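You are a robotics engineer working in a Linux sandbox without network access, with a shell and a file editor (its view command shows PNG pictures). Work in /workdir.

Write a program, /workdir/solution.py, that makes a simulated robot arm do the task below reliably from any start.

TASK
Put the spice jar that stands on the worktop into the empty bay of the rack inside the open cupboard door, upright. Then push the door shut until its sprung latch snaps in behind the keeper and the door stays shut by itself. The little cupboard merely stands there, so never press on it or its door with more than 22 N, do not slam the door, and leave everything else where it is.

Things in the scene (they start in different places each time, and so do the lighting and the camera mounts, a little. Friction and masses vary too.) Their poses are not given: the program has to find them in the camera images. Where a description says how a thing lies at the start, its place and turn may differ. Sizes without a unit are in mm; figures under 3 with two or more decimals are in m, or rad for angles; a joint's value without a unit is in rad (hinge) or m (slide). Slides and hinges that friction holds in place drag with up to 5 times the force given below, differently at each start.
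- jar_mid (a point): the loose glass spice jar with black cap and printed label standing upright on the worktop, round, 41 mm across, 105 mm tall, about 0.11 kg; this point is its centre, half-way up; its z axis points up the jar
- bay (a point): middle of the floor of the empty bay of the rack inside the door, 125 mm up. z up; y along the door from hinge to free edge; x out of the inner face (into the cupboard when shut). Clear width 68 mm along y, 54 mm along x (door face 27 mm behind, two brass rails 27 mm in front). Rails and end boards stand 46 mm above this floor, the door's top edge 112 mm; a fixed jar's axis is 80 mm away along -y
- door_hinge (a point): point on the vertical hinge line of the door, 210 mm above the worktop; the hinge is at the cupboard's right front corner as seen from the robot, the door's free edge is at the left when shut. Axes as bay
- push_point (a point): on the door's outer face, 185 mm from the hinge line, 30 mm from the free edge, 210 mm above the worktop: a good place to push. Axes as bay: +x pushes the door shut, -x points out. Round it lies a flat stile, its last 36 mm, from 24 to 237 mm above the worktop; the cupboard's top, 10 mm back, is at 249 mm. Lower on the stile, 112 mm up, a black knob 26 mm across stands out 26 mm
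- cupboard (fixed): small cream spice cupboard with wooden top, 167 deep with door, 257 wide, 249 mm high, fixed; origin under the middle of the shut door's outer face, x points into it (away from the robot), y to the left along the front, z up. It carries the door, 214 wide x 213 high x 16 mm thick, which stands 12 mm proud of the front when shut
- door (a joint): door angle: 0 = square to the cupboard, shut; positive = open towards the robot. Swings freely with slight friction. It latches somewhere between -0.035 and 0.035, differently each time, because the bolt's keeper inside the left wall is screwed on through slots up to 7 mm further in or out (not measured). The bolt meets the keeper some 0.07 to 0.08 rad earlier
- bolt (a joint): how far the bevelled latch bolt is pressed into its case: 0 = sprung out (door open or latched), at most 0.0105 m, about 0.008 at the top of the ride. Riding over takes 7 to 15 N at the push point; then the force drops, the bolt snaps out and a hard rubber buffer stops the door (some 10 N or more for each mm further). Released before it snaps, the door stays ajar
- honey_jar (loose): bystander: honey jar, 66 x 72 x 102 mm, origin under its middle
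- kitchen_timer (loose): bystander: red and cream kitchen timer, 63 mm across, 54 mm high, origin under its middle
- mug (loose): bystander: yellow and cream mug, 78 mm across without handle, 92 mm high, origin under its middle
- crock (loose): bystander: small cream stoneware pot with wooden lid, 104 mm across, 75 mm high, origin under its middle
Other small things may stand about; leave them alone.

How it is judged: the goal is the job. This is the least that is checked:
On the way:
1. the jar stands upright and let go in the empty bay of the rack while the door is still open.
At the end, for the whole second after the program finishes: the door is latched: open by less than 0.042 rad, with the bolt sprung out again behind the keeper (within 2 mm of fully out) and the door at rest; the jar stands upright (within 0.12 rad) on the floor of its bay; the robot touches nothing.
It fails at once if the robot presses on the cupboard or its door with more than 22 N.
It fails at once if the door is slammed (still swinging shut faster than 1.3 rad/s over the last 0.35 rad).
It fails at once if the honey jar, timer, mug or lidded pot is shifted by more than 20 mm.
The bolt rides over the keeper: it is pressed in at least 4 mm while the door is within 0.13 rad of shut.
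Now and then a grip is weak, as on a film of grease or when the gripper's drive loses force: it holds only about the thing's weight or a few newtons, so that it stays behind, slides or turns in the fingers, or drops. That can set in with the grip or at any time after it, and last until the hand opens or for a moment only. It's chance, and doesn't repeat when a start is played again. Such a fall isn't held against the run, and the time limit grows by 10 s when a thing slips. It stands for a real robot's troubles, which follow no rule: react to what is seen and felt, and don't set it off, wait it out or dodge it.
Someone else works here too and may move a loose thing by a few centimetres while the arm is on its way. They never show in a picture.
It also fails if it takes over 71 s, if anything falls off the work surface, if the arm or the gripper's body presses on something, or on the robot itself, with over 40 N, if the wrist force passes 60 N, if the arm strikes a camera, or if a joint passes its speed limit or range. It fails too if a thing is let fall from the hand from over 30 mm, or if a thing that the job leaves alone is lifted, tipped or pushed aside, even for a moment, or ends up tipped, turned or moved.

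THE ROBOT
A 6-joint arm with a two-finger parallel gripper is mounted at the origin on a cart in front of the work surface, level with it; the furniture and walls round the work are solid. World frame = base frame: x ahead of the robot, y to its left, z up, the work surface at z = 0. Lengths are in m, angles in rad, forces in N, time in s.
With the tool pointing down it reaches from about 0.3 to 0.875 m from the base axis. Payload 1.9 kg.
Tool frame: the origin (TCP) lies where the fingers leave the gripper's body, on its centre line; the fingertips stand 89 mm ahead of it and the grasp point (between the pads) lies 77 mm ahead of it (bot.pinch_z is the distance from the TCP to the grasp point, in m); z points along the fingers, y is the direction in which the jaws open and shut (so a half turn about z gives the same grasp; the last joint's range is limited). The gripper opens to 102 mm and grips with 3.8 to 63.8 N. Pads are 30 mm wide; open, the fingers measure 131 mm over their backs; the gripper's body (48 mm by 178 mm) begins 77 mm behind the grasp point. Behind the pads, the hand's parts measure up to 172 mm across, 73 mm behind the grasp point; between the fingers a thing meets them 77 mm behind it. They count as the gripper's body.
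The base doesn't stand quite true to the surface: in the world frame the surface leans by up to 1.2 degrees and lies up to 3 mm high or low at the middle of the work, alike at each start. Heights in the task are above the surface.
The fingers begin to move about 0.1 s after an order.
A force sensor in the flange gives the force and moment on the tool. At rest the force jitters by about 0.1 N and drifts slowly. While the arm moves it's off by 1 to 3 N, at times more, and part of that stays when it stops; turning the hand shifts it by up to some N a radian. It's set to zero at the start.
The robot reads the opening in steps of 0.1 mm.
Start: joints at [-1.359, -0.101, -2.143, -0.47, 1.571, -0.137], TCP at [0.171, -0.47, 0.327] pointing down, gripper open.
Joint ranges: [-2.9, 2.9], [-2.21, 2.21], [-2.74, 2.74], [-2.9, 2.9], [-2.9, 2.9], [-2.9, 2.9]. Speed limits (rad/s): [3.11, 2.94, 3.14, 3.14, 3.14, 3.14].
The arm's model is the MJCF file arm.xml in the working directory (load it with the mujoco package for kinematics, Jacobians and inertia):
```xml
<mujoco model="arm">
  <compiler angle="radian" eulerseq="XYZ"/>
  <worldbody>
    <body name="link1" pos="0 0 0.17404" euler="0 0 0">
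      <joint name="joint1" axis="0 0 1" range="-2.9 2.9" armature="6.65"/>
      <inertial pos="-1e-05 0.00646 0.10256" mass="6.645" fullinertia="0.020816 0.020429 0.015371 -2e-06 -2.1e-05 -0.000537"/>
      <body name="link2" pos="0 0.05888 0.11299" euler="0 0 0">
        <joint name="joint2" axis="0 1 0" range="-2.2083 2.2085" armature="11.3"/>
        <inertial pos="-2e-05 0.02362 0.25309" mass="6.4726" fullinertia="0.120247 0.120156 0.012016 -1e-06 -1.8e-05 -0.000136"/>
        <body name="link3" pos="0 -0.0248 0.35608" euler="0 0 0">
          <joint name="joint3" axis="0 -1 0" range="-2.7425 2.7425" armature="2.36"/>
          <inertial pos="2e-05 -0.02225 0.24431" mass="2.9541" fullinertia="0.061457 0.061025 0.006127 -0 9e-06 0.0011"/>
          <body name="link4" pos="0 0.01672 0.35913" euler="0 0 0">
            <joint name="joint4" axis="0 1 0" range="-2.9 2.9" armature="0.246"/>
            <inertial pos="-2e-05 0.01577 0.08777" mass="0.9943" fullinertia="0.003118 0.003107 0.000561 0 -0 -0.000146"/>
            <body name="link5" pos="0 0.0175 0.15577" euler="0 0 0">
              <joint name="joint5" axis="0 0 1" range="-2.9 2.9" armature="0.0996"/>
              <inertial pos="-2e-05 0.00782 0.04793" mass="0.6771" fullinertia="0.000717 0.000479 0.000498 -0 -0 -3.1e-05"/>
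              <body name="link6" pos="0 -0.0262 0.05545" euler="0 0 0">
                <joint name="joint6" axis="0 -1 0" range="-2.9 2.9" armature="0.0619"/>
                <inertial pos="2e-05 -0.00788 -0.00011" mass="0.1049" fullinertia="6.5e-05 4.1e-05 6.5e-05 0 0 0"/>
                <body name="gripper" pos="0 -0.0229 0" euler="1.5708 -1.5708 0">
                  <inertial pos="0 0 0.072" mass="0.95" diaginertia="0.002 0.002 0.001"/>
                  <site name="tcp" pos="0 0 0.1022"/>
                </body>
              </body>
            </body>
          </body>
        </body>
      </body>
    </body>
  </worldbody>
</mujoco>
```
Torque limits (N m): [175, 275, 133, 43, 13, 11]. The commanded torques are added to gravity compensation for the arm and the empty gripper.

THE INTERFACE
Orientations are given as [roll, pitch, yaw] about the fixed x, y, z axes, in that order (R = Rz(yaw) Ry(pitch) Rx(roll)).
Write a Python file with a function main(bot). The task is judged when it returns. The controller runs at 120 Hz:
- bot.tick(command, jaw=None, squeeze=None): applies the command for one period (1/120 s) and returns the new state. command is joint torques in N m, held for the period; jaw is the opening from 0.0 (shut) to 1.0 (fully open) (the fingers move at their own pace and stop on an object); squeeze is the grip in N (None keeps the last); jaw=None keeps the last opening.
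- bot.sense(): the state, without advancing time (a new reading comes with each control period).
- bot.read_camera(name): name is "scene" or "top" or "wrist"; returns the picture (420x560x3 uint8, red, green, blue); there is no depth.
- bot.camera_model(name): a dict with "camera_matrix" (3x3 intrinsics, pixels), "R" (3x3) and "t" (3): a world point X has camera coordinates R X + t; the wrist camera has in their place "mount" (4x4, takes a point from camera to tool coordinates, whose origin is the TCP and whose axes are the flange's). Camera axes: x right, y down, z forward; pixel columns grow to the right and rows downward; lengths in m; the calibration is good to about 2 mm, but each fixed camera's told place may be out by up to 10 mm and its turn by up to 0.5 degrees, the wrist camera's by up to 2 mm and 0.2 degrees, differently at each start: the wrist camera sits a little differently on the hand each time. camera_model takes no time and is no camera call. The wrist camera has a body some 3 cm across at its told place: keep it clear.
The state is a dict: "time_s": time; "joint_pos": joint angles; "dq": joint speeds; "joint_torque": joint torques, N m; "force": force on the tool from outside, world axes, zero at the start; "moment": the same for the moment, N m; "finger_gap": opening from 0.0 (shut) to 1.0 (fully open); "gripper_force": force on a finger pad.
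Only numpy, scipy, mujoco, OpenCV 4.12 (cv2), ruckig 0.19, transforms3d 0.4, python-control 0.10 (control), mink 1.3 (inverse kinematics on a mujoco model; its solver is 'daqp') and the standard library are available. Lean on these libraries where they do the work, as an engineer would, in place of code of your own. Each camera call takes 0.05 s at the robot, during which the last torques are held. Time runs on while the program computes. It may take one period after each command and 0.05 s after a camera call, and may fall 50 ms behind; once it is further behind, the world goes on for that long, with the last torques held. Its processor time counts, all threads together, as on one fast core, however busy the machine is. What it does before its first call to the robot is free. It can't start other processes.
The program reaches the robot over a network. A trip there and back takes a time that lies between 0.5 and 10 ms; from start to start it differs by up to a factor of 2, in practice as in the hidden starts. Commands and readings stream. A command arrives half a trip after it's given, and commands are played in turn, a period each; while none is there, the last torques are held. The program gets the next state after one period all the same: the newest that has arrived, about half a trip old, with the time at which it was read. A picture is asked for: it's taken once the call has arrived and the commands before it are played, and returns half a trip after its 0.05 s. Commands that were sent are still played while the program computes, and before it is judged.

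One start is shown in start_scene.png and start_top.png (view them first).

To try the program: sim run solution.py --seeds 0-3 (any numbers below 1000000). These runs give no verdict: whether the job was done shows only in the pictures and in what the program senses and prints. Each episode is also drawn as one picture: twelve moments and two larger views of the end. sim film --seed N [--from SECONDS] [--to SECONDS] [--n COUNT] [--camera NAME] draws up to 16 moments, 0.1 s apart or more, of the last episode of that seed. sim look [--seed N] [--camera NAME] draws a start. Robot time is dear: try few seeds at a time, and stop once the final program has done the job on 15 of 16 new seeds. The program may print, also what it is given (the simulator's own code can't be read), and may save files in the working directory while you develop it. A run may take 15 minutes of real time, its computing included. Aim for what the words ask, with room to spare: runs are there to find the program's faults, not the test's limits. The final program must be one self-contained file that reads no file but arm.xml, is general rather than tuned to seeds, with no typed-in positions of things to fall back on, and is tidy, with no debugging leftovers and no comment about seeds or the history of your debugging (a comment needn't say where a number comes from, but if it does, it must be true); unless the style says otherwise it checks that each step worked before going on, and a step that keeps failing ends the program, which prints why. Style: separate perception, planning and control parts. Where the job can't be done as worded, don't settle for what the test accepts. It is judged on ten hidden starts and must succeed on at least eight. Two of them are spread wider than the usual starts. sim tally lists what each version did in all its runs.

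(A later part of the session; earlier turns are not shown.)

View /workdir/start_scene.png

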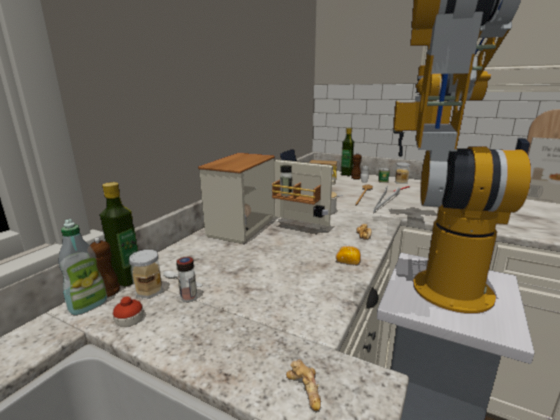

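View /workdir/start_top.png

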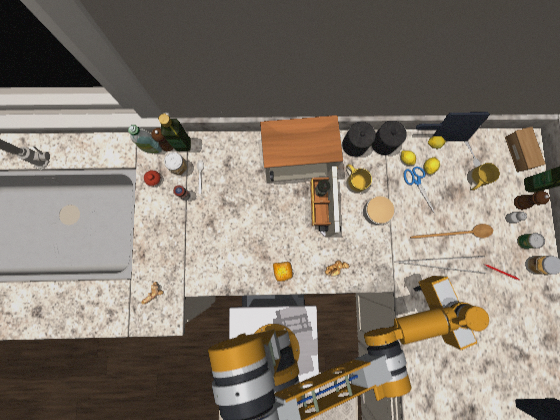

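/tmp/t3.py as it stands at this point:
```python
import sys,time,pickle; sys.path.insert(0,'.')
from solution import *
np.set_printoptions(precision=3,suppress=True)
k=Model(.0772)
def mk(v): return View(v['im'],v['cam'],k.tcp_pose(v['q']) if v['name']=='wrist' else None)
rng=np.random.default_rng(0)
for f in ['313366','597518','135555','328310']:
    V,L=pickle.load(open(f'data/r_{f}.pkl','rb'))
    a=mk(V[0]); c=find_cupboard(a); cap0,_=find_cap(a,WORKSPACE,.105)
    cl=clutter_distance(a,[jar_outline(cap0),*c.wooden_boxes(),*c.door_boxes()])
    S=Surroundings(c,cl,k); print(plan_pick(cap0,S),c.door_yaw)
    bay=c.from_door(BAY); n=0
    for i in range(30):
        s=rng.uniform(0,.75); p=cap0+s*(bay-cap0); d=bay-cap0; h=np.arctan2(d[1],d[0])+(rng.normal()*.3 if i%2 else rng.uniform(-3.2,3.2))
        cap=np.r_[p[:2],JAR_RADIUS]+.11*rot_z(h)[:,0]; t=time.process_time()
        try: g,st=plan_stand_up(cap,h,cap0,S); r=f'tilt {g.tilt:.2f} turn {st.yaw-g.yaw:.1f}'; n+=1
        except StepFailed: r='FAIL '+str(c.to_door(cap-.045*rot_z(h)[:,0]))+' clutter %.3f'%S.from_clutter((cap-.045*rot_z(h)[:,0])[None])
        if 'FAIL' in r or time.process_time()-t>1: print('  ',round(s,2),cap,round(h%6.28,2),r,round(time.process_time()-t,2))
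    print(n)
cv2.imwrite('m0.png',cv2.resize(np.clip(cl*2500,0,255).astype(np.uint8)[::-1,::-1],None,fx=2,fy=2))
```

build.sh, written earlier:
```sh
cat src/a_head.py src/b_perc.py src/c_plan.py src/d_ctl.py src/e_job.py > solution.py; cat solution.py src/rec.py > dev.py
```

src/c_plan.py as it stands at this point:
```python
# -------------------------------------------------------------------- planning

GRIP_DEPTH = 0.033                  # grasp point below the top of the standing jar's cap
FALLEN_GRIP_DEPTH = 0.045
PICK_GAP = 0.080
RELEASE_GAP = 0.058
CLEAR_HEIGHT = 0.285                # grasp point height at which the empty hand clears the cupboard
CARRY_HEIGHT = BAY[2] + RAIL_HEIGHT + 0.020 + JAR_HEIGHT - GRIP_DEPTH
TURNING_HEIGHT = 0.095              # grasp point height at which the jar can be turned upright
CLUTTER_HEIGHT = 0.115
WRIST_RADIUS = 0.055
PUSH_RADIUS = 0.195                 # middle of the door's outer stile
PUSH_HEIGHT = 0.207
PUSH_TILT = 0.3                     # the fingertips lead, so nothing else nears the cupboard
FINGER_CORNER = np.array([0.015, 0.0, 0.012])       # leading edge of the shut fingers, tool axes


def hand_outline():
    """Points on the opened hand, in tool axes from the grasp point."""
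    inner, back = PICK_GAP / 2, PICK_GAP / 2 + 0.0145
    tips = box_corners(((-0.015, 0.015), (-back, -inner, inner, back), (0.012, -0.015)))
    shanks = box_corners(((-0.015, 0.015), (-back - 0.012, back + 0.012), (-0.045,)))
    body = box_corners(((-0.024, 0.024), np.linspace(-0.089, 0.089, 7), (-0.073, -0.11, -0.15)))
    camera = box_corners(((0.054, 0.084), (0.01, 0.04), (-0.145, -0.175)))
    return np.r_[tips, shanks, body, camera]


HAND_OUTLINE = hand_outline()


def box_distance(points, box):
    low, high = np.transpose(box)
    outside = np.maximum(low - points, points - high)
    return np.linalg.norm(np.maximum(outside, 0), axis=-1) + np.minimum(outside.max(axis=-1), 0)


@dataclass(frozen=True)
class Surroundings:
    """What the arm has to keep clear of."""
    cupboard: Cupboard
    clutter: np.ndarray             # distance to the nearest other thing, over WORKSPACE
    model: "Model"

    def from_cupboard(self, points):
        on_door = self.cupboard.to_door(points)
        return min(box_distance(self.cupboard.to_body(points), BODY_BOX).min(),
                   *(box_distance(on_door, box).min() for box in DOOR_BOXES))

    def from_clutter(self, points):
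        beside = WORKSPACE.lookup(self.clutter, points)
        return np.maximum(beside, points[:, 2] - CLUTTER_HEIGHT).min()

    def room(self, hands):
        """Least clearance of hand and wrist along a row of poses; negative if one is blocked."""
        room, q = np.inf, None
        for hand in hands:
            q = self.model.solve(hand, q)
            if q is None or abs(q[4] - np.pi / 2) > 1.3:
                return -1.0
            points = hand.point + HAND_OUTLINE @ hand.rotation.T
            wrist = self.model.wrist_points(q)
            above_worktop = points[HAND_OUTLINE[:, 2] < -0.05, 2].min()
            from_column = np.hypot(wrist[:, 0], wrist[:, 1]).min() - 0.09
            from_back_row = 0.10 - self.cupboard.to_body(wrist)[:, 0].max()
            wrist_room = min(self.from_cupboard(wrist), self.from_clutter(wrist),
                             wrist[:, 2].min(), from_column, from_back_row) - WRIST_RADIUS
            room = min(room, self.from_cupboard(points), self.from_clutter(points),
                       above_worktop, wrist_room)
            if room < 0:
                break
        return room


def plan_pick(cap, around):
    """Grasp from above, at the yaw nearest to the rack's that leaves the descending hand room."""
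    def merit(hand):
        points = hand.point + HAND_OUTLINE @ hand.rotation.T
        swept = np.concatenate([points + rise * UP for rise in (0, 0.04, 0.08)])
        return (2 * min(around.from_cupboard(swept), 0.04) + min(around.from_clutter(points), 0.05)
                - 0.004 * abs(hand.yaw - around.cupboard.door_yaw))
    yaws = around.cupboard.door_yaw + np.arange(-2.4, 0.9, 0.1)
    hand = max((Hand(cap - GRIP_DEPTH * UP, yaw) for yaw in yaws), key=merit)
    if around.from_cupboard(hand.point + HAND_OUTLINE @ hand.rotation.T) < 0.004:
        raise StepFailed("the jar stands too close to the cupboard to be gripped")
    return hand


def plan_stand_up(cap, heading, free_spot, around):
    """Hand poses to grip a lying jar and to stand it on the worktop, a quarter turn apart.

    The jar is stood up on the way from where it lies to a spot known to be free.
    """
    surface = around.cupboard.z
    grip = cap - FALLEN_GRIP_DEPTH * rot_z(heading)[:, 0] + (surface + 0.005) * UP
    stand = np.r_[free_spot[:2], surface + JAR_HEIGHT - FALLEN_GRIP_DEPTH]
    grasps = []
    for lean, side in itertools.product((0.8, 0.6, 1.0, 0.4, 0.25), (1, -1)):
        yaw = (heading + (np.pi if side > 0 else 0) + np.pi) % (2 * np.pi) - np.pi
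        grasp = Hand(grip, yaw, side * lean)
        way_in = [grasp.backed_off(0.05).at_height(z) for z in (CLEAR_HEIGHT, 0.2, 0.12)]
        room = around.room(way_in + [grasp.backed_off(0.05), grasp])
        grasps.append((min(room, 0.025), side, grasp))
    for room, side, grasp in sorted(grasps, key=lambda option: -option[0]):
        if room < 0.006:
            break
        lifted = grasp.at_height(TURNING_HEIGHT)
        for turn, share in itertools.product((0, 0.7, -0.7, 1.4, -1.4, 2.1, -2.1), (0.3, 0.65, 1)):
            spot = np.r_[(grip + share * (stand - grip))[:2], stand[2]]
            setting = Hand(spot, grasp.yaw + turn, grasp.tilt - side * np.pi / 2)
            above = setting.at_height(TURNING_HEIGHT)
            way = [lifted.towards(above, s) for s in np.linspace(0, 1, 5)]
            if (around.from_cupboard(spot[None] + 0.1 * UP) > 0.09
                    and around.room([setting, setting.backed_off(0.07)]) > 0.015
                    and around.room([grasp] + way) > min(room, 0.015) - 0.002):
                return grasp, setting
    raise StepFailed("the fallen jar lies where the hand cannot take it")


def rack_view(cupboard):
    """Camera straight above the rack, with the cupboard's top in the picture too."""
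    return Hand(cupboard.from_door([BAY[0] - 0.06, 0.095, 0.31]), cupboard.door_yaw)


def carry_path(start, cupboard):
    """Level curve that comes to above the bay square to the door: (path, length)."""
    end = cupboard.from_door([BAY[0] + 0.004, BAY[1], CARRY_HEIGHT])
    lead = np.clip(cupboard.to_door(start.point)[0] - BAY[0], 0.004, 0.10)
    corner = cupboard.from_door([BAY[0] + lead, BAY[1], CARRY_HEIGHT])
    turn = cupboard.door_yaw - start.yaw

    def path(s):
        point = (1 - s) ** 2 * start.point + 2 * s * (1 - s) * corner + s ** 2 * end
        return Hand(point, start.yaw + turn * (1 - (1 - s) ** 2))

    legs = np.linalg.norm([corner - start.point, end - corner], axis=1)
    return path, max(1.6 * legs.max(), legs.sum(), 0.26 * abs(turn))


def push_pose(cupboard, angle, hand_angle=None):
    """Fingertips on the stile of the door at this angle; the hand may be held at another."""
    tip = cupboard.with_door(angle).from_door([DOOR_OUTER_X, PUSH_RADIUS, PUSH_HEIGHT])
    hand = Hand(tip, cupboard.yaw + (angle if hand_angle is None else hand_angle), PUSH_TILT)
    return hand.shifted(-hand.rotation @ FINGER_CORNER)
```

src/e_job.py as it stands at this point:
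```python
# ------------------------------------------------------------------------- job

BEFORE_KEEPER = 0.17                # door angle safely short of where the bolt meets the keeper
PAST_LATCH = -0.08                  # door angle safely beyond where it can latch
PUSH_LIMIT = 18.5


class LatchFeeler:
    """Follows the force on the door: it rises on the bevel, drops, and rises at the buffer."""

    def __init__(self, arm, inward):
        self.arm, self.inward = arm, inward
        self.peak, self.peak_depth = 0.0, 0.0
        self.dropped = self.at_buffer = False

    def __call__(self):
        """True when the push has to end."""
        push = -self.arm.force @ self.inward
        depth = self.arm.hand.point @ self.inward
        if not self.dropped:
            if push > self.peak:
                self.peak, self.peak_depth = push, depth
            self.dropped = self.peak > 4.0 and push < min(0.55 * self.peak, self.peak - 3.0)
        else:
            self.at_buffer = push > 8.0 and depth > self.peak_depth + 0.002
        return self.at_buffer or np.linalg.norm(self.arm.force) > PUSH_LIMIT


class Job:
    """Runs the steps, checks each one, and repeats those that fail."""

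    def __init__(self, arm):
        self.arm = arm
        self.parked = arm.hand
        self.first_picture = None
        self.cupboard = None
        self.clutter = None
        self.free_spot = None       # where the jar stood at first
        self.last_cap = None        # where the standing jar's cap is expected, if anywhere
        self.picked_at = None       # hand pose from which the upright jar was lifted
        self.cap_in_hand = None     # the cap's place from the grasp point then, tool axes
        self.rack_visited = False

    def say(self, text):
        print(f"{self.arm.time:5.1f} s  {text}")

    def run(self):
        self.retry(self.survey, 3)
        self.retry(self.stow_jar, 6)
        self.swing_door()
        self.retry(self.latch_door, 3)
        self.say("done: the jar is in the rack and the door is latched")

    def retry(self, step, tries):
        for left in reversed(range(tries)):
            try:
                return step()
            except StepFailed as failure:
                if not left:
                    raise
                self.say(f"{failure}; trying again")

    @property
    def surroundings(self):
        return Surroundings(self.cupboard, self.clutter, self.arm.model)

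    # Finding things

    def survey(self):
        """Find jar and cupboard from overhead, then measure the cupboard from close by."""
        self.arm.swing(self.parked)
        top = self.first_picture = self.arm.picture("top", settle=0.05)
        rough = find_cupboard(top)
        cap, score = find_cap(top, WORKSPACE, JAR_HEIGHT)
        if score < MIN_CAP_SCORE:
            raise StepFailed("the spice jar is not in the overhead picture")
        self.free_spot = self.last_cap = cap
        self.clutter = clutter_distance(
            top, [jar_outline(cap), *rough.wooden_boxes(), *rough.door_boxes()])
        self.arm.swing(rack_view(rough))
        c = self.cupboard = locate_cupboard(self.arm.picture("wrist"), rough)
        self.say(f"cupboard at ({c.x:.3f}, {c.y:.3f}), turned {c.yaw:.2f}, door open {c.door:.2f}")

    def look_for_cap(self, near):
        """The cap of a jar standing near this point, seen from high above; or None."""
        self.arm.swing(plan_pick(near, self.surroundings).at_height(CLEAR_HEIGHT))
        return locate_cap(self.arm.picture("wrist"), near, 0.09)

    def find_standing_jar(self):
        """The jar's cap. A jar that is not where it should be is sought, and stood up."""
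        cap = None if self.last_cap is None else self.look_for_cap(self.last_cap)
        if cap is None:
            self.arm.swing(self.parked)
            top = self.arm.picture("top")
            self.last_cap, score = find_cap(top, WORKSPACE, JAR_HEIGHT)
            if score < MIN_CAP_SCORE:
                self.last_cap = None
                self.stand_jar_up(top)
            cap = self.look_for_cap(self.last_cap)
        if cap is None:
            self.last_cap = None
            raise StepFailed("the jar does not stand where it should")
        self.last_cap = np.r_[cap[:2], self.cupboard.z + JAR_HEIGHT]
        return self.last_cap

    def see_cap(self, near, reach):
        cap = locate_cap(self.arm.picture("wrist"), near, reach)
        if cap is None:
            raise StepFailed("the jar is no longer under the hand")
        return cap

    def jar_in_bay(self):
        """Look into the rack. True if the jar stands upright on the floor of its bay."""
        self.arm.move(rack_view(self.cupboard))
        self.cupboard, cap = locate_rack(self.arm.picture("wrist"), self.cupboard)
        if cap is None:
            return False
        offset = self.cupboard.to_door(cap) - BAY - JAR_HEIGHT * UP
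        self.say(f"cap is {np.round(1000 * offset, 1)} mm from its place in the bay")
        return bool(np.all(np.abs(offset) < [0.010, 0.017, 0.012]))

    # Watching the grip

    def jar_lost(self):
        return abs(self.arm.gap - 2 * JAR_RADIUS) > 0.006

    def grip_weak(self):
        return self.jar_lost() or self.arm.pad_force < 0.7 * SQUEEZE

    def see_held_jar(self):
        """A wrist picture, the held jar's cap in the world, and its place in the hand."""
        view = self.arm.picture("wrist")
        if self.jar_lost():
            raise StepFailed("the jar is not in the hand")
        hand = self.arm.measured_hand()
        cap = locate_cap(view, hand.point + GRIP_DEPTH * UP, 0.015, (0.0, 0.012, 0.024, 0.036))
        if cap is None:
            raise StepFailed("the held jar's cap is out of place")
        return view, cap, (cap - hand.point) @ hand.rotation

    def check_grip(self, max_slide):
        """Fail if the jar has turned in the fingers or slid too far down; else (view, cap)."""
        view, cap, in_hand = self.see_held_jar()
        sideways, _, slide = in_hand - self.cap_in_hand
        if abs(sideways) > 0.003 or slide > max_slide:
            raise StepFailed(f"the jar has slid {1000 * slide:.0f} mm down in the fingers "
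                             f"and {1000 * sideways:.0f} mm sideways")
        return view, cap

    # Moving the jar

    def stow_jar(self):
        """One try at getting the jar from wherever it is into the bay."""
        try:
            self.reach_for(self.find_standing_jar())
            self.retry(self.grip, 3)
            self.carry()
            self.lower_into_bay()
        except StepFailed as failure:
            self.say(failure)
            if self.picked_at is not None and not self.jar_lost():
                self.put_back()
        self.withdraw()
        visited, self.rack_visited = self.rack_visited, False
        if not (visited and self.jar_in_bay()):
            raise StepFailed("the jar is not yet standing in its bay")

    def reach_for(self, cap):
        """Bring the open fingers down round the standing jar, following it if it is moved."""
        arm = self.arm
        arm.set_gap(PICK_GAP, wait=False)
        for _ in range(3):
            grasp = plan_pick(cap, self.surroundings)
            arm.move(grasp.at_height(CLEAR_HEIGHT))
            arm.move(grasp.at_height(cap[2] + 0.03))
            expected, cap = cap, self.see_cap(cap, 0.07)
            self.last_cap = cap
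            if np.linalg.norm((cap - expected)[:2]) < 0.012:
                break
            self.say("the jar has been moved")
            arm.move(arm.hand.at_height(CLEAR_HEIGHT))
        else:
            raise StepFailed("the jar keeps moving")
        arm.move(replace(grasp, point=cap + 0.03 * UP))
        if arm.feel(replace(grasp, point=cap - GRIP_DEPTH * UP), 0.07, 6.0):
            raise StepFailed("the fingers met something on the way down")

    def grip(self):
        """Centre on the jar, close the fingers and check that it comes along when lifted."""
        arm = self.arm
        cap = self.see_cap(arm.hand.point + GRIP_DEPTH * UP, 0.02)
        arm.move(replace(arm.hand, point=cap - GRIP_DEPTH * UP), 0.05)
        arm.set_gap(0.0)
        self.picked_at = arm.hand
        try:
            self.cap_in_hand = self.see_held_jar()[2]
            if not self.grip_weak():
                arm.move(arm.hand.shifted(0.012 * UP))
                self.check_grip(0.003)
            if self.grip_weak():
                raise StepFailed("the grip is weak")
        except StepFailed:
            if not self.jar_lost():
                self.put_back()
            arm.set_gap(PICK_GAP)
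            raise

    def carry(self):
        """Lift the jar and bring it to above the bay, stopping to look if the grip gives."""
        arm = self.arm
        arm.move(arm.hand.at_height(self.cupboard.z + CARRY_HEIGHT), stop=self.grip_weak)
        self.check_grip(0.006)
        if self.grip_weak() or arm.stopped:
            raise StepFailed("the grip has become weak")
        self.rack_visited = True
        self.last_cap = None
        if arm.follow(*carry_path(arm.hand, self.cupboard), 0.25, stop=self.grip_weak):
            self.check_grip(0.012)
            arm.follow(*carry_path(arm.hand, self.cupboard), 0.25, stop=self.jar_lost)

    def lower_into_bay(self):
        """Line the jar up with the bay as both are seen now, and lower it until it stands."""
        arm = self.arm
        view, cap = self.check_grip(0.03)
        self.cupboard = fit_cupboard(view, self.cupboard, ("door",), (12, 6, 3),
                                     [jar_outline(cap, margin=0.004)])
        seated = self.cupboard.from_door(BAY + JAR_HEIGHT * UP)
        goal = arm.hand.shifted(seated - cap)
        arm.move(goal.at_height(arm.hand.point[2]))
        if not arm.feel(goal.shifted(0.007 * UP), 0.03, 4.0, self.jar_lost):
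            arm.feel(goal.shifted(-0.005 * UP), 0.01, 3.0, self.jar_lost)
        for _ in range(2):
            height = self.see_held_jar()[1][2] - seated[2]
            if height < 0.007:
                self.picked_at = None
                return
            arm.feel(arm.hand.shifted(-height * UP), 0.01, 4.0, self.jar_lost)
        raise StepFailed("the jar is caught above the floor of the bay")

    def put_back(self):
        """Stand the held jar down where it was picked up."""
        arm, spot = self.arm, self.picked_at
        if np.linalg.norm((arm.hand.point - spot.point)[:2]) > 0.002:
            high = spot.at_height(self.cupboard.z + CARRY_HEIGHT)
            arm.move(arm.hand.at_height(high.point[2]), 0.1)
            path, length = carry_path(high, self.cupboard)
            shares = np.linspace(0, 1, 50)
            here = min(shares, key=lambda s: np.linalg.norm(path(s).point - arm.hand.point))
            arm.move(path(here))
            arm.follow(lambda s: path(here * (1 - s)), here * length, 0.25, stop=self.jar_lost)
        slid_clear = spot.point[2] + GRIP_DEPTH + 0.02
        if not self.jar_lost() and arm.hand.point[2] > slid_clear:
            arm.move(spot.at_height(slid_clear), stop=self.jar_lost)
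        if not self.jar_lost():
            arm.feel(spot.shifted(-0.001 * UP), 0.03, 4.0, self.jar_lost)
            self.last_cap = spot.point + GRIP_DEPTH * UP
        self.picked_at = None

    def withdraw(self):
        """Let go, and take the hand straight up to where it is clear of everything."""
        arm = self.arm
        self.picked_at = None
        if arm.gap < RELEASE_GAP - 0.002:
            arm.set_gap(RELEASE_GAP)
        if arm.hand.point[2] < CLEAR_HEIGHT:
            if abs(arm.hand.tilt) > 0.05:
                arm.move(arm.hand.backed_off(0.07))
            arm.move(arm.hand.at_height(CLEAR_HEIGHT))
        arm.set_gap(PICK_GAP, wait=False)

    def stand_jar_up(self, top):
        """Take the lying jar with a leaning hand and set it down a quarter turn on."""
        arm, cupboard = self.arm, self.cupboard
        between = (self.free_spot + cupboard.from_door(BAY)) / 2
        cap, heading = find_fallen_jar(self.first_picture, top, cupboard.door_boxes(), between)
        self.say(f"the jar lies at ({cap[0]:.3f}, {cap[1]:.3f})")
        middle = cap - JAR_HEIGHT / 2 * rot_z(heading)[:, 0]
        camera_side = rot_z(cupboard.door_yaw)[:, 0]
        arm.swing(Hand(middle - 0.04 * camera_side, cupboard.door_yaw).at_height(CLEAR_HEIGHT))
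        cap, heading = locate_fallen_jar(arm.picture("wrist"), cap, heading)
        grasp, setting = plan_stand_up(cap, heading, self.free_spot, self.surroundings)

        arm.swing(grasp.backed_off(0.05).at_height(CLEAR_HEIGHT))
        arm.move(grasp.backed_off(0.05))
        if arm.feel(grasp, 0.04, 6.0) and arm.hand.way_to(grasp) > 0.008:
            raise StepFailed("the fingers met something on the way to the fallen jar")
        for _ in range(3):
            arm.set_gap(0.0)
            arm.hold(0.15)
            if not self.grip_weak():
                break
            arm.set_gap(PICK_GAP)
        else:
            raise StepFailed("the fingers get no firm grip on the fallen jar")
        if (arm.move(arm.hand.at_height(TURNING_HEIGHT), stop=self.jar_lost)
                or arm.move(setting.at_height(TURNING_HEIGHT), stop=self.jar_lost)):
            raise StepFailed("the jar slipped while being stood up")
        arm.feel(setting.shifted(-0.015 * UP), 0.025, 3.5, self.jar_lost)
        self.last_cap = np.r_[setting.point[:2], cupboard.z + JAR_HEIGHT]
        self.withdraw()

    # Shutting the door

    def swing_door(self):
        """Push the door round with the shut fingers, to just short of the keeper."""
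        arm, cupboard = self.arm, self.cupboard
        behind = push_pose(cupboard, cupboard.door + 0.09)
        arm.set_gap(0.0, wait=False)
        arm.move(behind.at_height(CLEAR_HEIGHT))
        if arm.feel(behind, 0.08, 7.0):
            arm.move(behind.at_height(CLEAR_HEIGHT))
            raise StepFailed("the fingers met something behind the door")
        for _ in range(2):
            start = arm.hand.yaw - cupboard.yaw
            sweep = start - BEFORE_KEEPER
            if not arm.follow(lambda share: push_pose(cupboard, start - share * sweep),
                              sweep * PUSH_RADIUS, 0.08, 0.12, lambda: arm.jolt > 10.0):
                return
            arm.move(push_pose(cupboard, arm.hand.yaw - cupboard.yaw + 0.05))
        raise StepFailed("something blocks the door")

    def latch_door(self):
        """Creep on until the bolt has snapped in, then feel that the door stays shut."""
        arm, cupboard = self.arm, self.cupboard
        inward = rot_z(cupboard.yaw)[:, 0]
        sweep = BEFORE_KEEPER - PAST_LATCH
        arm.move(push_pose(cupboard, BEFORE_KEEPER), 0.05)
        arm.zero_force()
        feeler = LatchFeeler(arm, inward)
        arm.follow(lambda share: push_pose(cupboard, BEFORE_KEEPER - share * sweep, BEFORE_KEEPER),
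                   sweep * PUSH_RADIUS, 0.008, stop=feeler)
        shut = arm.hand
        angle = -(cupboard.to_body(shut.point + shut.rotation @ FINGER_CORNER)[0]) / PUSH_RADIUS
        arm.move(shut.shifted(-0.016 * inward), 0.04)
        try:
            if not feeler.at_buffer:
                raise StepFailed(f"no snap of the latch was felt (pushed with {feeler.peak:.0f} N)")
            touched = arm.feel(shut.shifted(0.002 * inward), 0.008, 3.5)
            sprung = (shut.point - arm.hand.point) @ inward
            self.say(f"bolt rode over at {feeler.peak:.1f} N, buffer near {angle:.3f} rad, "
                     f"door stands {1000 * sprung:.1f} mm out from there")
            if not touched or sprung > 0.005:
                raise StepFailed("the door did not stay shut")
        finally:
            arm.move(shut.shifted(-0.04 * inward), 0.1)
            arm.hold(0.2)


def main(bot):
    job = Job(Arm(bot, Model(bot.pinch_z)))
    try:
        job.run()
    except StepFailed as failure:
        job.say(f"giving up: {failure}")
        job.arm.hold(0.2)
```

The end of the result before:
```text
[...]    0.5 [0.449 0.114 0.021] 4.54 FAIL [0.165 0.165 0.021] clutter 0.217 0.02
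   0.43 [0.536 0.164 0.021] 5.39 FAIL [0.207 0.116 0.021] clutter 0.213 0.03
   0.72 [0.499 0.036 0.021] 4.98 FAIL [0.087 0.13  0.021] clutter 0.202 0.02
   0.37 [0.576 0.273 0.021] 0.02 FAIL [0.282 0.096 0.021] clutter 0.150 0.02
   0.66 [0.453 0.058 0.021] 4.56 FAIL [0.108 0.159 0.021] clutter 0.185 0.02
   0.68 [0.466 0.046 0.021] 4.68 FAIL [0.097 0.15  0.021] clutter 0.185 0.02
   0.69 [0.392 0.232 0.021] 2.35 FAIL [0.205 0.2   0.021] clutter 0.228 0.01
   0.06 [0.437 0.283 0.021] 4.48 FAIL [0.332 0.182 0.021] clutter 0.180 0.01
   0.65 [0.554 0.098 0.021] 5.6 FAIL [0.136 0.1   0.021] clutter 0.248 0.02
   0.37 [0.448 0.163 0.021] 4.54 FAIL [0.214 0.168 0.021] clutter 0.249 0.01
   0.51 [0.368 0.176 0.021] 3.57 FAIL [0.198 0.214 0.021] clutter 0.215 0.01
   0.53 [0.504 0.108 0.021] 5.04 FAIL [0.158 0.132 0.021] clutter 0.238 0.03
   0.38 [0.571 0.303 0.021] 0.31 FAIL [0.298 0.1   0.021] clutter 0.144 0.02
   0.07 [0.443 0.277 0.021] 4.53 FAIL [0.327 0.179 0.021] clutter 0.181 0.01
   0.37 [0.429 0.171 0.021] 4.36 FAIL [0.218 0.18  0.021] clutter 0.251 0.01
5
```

```bash
cd /workdir; head -12 /tmp/t3.py | sed '/^for f in/,$d' > /tmp/t4.py; cat >> /tmp/t4.py <<'E'
V,L=pickle.load(open(f'data/r_597518.pkl','rb'))
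a=mk(V[0]); c=find_cupboard(a); cap0,_=find_cap(a,WORKSPACE,.105)
cl=clutter_distance(a,[jar_outline(cap0),*c.wooden_boxes(),*c.door_boxes()]); S=Surroundings(c,cl,k)
for cap,h in [([0.447,0.181,0.021],4.59),([0.359,0.231,0.021],2.81)]:
  grip=np.array(cap)-.045*rot_z(h)[:,0]
  for lean,side in itertools.product((.8,.4),(1,-1)):
    yaw=(h+(np.pi if side>0 else 0)+np.pi)%(2*np.pi)-np.pi; g=Hand(grip,yaw,side*lean)
    for hand in (g.backed_off(.05).at_height(.285),g):
        q=k.solve(hand)
        if q is None: print(lean,side,'none'); continue
        w=k.wrist_points(q); p=hand.point+HAND_OUTLINE@hand.rotation.T
        print(lean,side,q,np.array([S.from_cupboard(w),S.from_clutter(w),w[:,2].min(),np.hypot(w[:,0],w[:,1]).min()-.09,.1-c.to_body(w)[:,0].max()])-.055,S.from_cupboard(p),S.from_clutter(p))
E
python /tmp/t4.py
```

```text
0.8 1 [-0.096 -0.257 -2.395 -0.594  2.37  -1.533] [ 0.186  0.256  0.371 -0.071  0.233] 0.12658977338185343 0.19059146055712956
0.8 1 [-0.012  0.889 -2.405 -1.836  2.365 -1.413] [0.072 0.01  0.101 0.083 0.23 ] 0.10480642048246808 0.13177886605262756
0.8 -1 [-0.096 -0.257 -2.395 -0.594  2.37   1.609] [ 0.186  0.256  0.371 -0.071  0.233] 0.12658977338185332 0.1905914605571296
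0.8 -1 [-0.012  0.889 -2.405 -1.836  2.365  1.728] [0.072 0.01  0.101 0.083 0.23 ] 0.10001053432721915 0.10452751070261002
0.4 1 [ 0.112 -0.235 -2.263 -0.555  1.959 -1.317] [ 0.241  0.301  0.416 -0.056  0.227] 0.14910620188293483 0.19238212704658508
0.4 1 [ 0.153  0.673 -2.397 -1.614  1.955 -1.273] [0.136 0.052 0.152 0.094 0.225] 0.11173898667555275 0.17538711428642273
0.4 -1 [ 0.112 -0.235 -2.263 -0.555  1.959  1.824] [ 0.241  0.301  0.416 -0.056  0.227] 0.14910620188293477 0.19238212704658508
0.4 -1 [ 0.153  0.673 -2.397 -1.614  1.955  1.869] [0.136 0.052 0.152 0.094 0.225] 0.11173898667555275 0.133226215839386
0.8 1 none
0.8 1 [ 0.642  1.265 -2.349 -2.568  0.936  0.798] [0.29  0.079 0.019 0.038 0.41 ] 0.21748596968806239 0.10976428538560867
0.8 -1 none
0.8 -1 [ 0.642  1.265 -2.349 -2.568  0.936 -2.344] [0.29  0.079 0.019 0.038 0.41 ] 0.21748596968806239 0.07892053574323654
0.4 1 [ 0.524 -0.373 -2.467 -0.794  1.272  0.815] [ 0.353  0.269  0.384 -0.095  0.365] 0.2449399461465887 0.19045741856098175
0.4 1 [ 0.487  0.841 -2.505 -2.057  1.282  0.777] [0.257 0.121 0.118 0.054 0.346] 0.19632842721443006 0.15385137498378754
0.4 -1 [ 0.524 -0.373 -2.467 -0.794  1.272 -2.327] [ 0.353  0.269  0.384 -0.095  0.365] 0.2449399461465887 0.19045741856098175
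0.4 -1 [ 0.487  0.841 -2.505 -2.057  1.283 -2.364] [0.257 0.121 0.118 0.054 0.346] 0.19632842721443003 0.10849541425704956
```

```bash
cd /workdir; python - <<'E'
def edit(f,*prs):
    s=open(f).read()
    for a,b in prs:
        assert s.count(a)==1,a
        s=s.replace(a,b)
    open(f,'w').write(s)
edit('src/c_plan.py',
("from_column = np.hypot(wrist[:, 0], wrist[:, 1]).min() - 0.09","from_column = box_distance(np.c_[np.hypot(*wrist[:, :2].T), wrist[:, 2]], COLUMN).min()"),
("WRIST_RADIUS = 0.055","WRIST_RADIUS = 0.055\nCOLUMN = ((0.0, 0.10), (0.0, 0.37))                 # the arm's base and shoulder: radius, height"),
("        way_in = [grasp.backed_off(0.05).at_height(z) for z in (CLEAR_HEIGHT, 0.2, 0.12)]\n        room = around.room(way_in + [grasp.backed_off(0.05), grasp])",
 "        near = grasp.backed_off(0.05)\n        room = around.room([overhead(near).towards(near, s) for s in np.linspace(0, 1, 6)] + [grasp])"),
("def plan_pick(",'''def overhead(hand):
    """The pose straight above, pointing down, from which the hand can go anywhere."""
    return Hand(hand.point, hand.yaw).at_height(CLEAR_HEIGHT)


def plan_pick('''))
edit('src/e_job.py',
("arm.swing(grasp.backed_off(0.05).at_height(CLEAR_HEIGHT))","arm.swing(overhead(grasp.backed_off(0.05)))"),
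("""                arm.move(arm.hand.backed_off(0.07))
            arm.move(arm.hand.at_height(CLEAR_HEIGHT))""","""                arm.move(arm.hand.backed_off(0.07))
            arm.move(overhead(arm.hand))"""),
("plan_pick(near, self.surroundings).at_height(CLEAR_HEIGHT)","overhead(plan_pick(near, self.surroundings))"),
("arm.move(grasp.at_height(CLEAR_HEIGHT))","arm.move(overhead(grasp))"),
("            arm.move(arm.hand.at_height(CLEAR_HEIGHT))\n        else","            arm.move(overhead(arm.hand))\n        else"),
("arm.swing(Hand(middle - 0.04 * camera_side, cupboard.door_yaw).at_height(CLEAR_HEIGHT))","arm.swing(overhead(Hand(middle - 0.04 * camera_side, cupboard.door_yaw)))"))
E
sh build.sh; python /tmp/t3.py
```

```text
Hand(point=array([0.477, 0.249, 0.072]), yaw=np.float64(1.3348515033721955), tilt=0.0) 1.3348515033721933
   0.48 [0.35  0.079 0.021] 3.14 FAIL [0.214 0.231 0.021] clutter 0.125 0.02
   0.45 [ 0.481 -0.021  0.021] 4.9 FAIL [0.178 0.142 0.021] clutter 0.176 0.14
   0.61 [ 0.446 -0.078  0.021] 4.62 FAIL [0.118 0.151 0.021] clutter 0.150 0.06
   0.55 [ 0.424 -0.05   0.021] 4.39 FAIL [0.14  0.17  0.021] clutter 0.135 0.07
   0.65 [ 0.473 -0.09   0.021] 4.88 FAIL [0.11  0.134 0.021] clutter 0.163 0.05
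   0.5 [ 0.46  -0.04   0.021] 4.72 FAIL [0.157 0.151 0.021] clutter 0.159 0.07
   0.46 [0.379 0.012 0.021] 3.87 FAIL [0.182 0.206 0.021] clutter 0.119 0.04
   0.75 [ 0.411 -0.119  0.021] 4.33 FAIL [0.07  0.163 0.021] clutter 0.128 0.04
   0.51 [ 0.543 -0.005  0.021] 5.57 FAIL [0.187 0.108 0.021] clutter 0.211 0.06
   0.52 [ 0.441 -0.043  0.021] 4.55 FAIL [0.151 0.161 0.021] clutter 0.147 0.11
   0.39 [ 0.464 -0.001  0.021] 4.72 FAIL [0.196 0.156 0.021] clutter 0.171 0.13
   0.7 [ 0.49  -0.103  0.021] 5.06 FAIL [0.097 0.121 0.021] clutter 0.173 0.05
   0.43 [0.358 0.061 0.021] 3.47 FAIL [0.212 0.225 0.021] clutter 0.127 0.04
   0.45 [ 0.476 -0.018  0.021] 4.85 FAIL [0.18  0.146 0.021] clutter 0.174 0.13
   0.59 [ 0.408 -0.059  0.021] 4.25 FAIL [0.126 0.177 0.021] clutter 0.126 0.05
15
Hand(point=array([0.459, 0.318, 0.072]), yaw=np.float64(1.407416938841346), tilt=0.0) 1.4074169388413438
   0.47 [0.492 0.021 0.021] 4.95 FAIL [0.194 0.158 0.021] clutter 0.188 0.13
   0.71 [ 0.503 -0.074  0.021] 5.02 FAIL [0.101 0.135 0.021] clutter 0.182 0.05
   0.57 [ 0.469 -0.021  0.021] 4.73 FAIL [0.152 0.165 0.021] clutter 0.167 0.06
   0.53 [ 0.491 -0.004  0.021] 4.93 FAIL [0.169 0.154 0.021] clutter 0.183 0.13
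   0.7 [ 0.525 -0.057  0.021] 5.25 FAIL [0.116 0.124 0.021] clutter 0.193 0.05
   0.74 [ 0.449 -0.087  0.021] 4.52 FAIL [0.084 0.164 0.021] clutter 0.149 0.08
   0.67 [ 0.453 -0.06   0.021] 4.57 FAIL [0.111 0.167 0.021] clutter 0.151 0.05
   0.36 [0.355 0.185 0.021] 3.03 FAIL [0.294 0.258 0.021] clutter 0.210 0.05
   0.6 [ 0.503 -0.029  0.021] 5.04 FAIL [0.145 0.143 0.021] clutter 0.186 0.06
   0.03 [0.569 0.3   0.021] 6.23 FAIL [0.436 0.154 0.021] clutter 0.114 0.16
   0.46 [0.482 0.023 0.021] 4.86 FAIL [0.196 0.165 0.021] clutter 0.184 0.13
   0.57 [ 0.477 -0.021  0.021] 4.8 FAIL [0.153 0.16  0.021] clutter 0.172 0.06
   0.63 [ 0.495 -0.043  0.021] 4.96 FAIL [0.131 0.145 0.021] clutter 0.179 0.06
17
Hand(point=array([0.522, 0.324, 0.072]), yaw=np.float64(0.8800000000000026), tilt=0.0) 1.4800000000000009
   0.72 [ 0.515 -0.117  0.021] 4.88 FAIL [0.109 0.127 0.021] clutter 0.201 0.05
   0.67 [ 0.465 -0.087  0.021] 4.4 FAIL [0.135 0.158 0.021] clutter 0.173 0.06
   0.61 [ 0.534 -0.06   0.021] 5.02 FAIL [0.166 0.119 0.021] clutter 0.217 0.06
   0.61 [ 0.573 -0.04   0.021] 5.44 FAIL [0.178 0.097 0.021] clutter 0.243 0.04
   0.72 [ 0.533 -0.11   0.021] 5.05 FAIL [0.115 0.116 0.021] clutter 0.212 0.05
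   0.64 [ 0.502 -0.078  0.021] 4.73 FAIL [0.148 0.137 0.021] clutter 0.198 0.06
   0.06 [0.606 0.228 0.021] 5.61 FAIL [0.442 0.093 0.021] clutter 0.102 0.28
   0.65 [ 0.5   -0.084  0.021] 4.72 FAIL [0.142 0.137 0.021] clutter 0.195 0.07
   0.58 [0.395 0.028 0.021] 3.41 FAIL [0.214 0.205 0.021] clutter 0.147 0.05
   0.66 [ 0.497 -0.089  0.021] 4.7 FAIL [0.136 0.139 0.021] clutter 0.192 0.06
   0.66 [ 0.52  -0.087  0.021] 4.91 FAIL [0.139 0.126 0.021] clutter 0.206 0.06
   0.69 [ 0.442 -0.09   0.021] 4.19 FAIL [0.126 0.171 0.021] clutter 0.159 0.05
18
Hand(point=array([0.462, 0.411, 0.072]), yaw=np.float64(1.2186555093526867), tilt=0.0) 1.5186555093526848
   0.65 [0.359 0.172 0.021] 3.12 FAIL [0.174 0.218 0.021] clutter 0.193 0.03
   0.42 [0.522 0.159 0.021] 5.24 FAIL [0.206 0.124 0.021] clutter 0.220 0.05
   0.74 [0.508 0.033 0.021] 5.06 FAIL [0.083 0.124 0.021] clutter 0.206 0.03
   0.0 [0.57  0.431 0.021] 0.2 FAIL [0.432 0.109 0.021] clutter 0.064 0.03
   0.73 [0.432 0.034 0.021] 4.35 FAIL [0.082 0.17  0.021] clutter 0.161 0.05
   0.5 [0.449 0.114 0.021] 4.54 FAIL [0.165 0.165 0.021] clutter 0.217 0.12
   0.43 [0.536 0.164 0.021] 5.39 FAIL [0.207 0.116 0.021] clutter 0.213 0.04
   0.72 [0.499 0.036 0.021] 4.98 FAIL [0.087 0.13  0.021] clutter 0.202 0.03
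   0.37 [0.576 0.273 0.021] 0.02 FAIL [0.282 0.096 0.021] clutter 0.150 0.03
   0.66 [0.453 0.058 0.021] 4.56 FAIL [0.108 0.159 0.021] clutter 0.185 0.05
   0.68 [0.466 0.046 0.021] 4.68 FAIL [0.097 0.15  0.021] clutter 0.185 0.05
   0.65 [0.554 0.098 0.021] 5.6 FAIL [0.136 0.1   0.021] clutter 0.248 0.04
   0.51 [0.368 0.176 0.021] 3.57 FAIL [0.198 0.214 0.021] clutter 0.215 0.09
   0.53 [0.504 0.108 0.021] 5.04 FAIL [0.158 0.132 0.021] clutter 0.238 0.07
   0.38 [0.571 0.303 0.021] 0.31 FAIL [0.298 0.1   0.021] clutter 0.144 0.03
15
```

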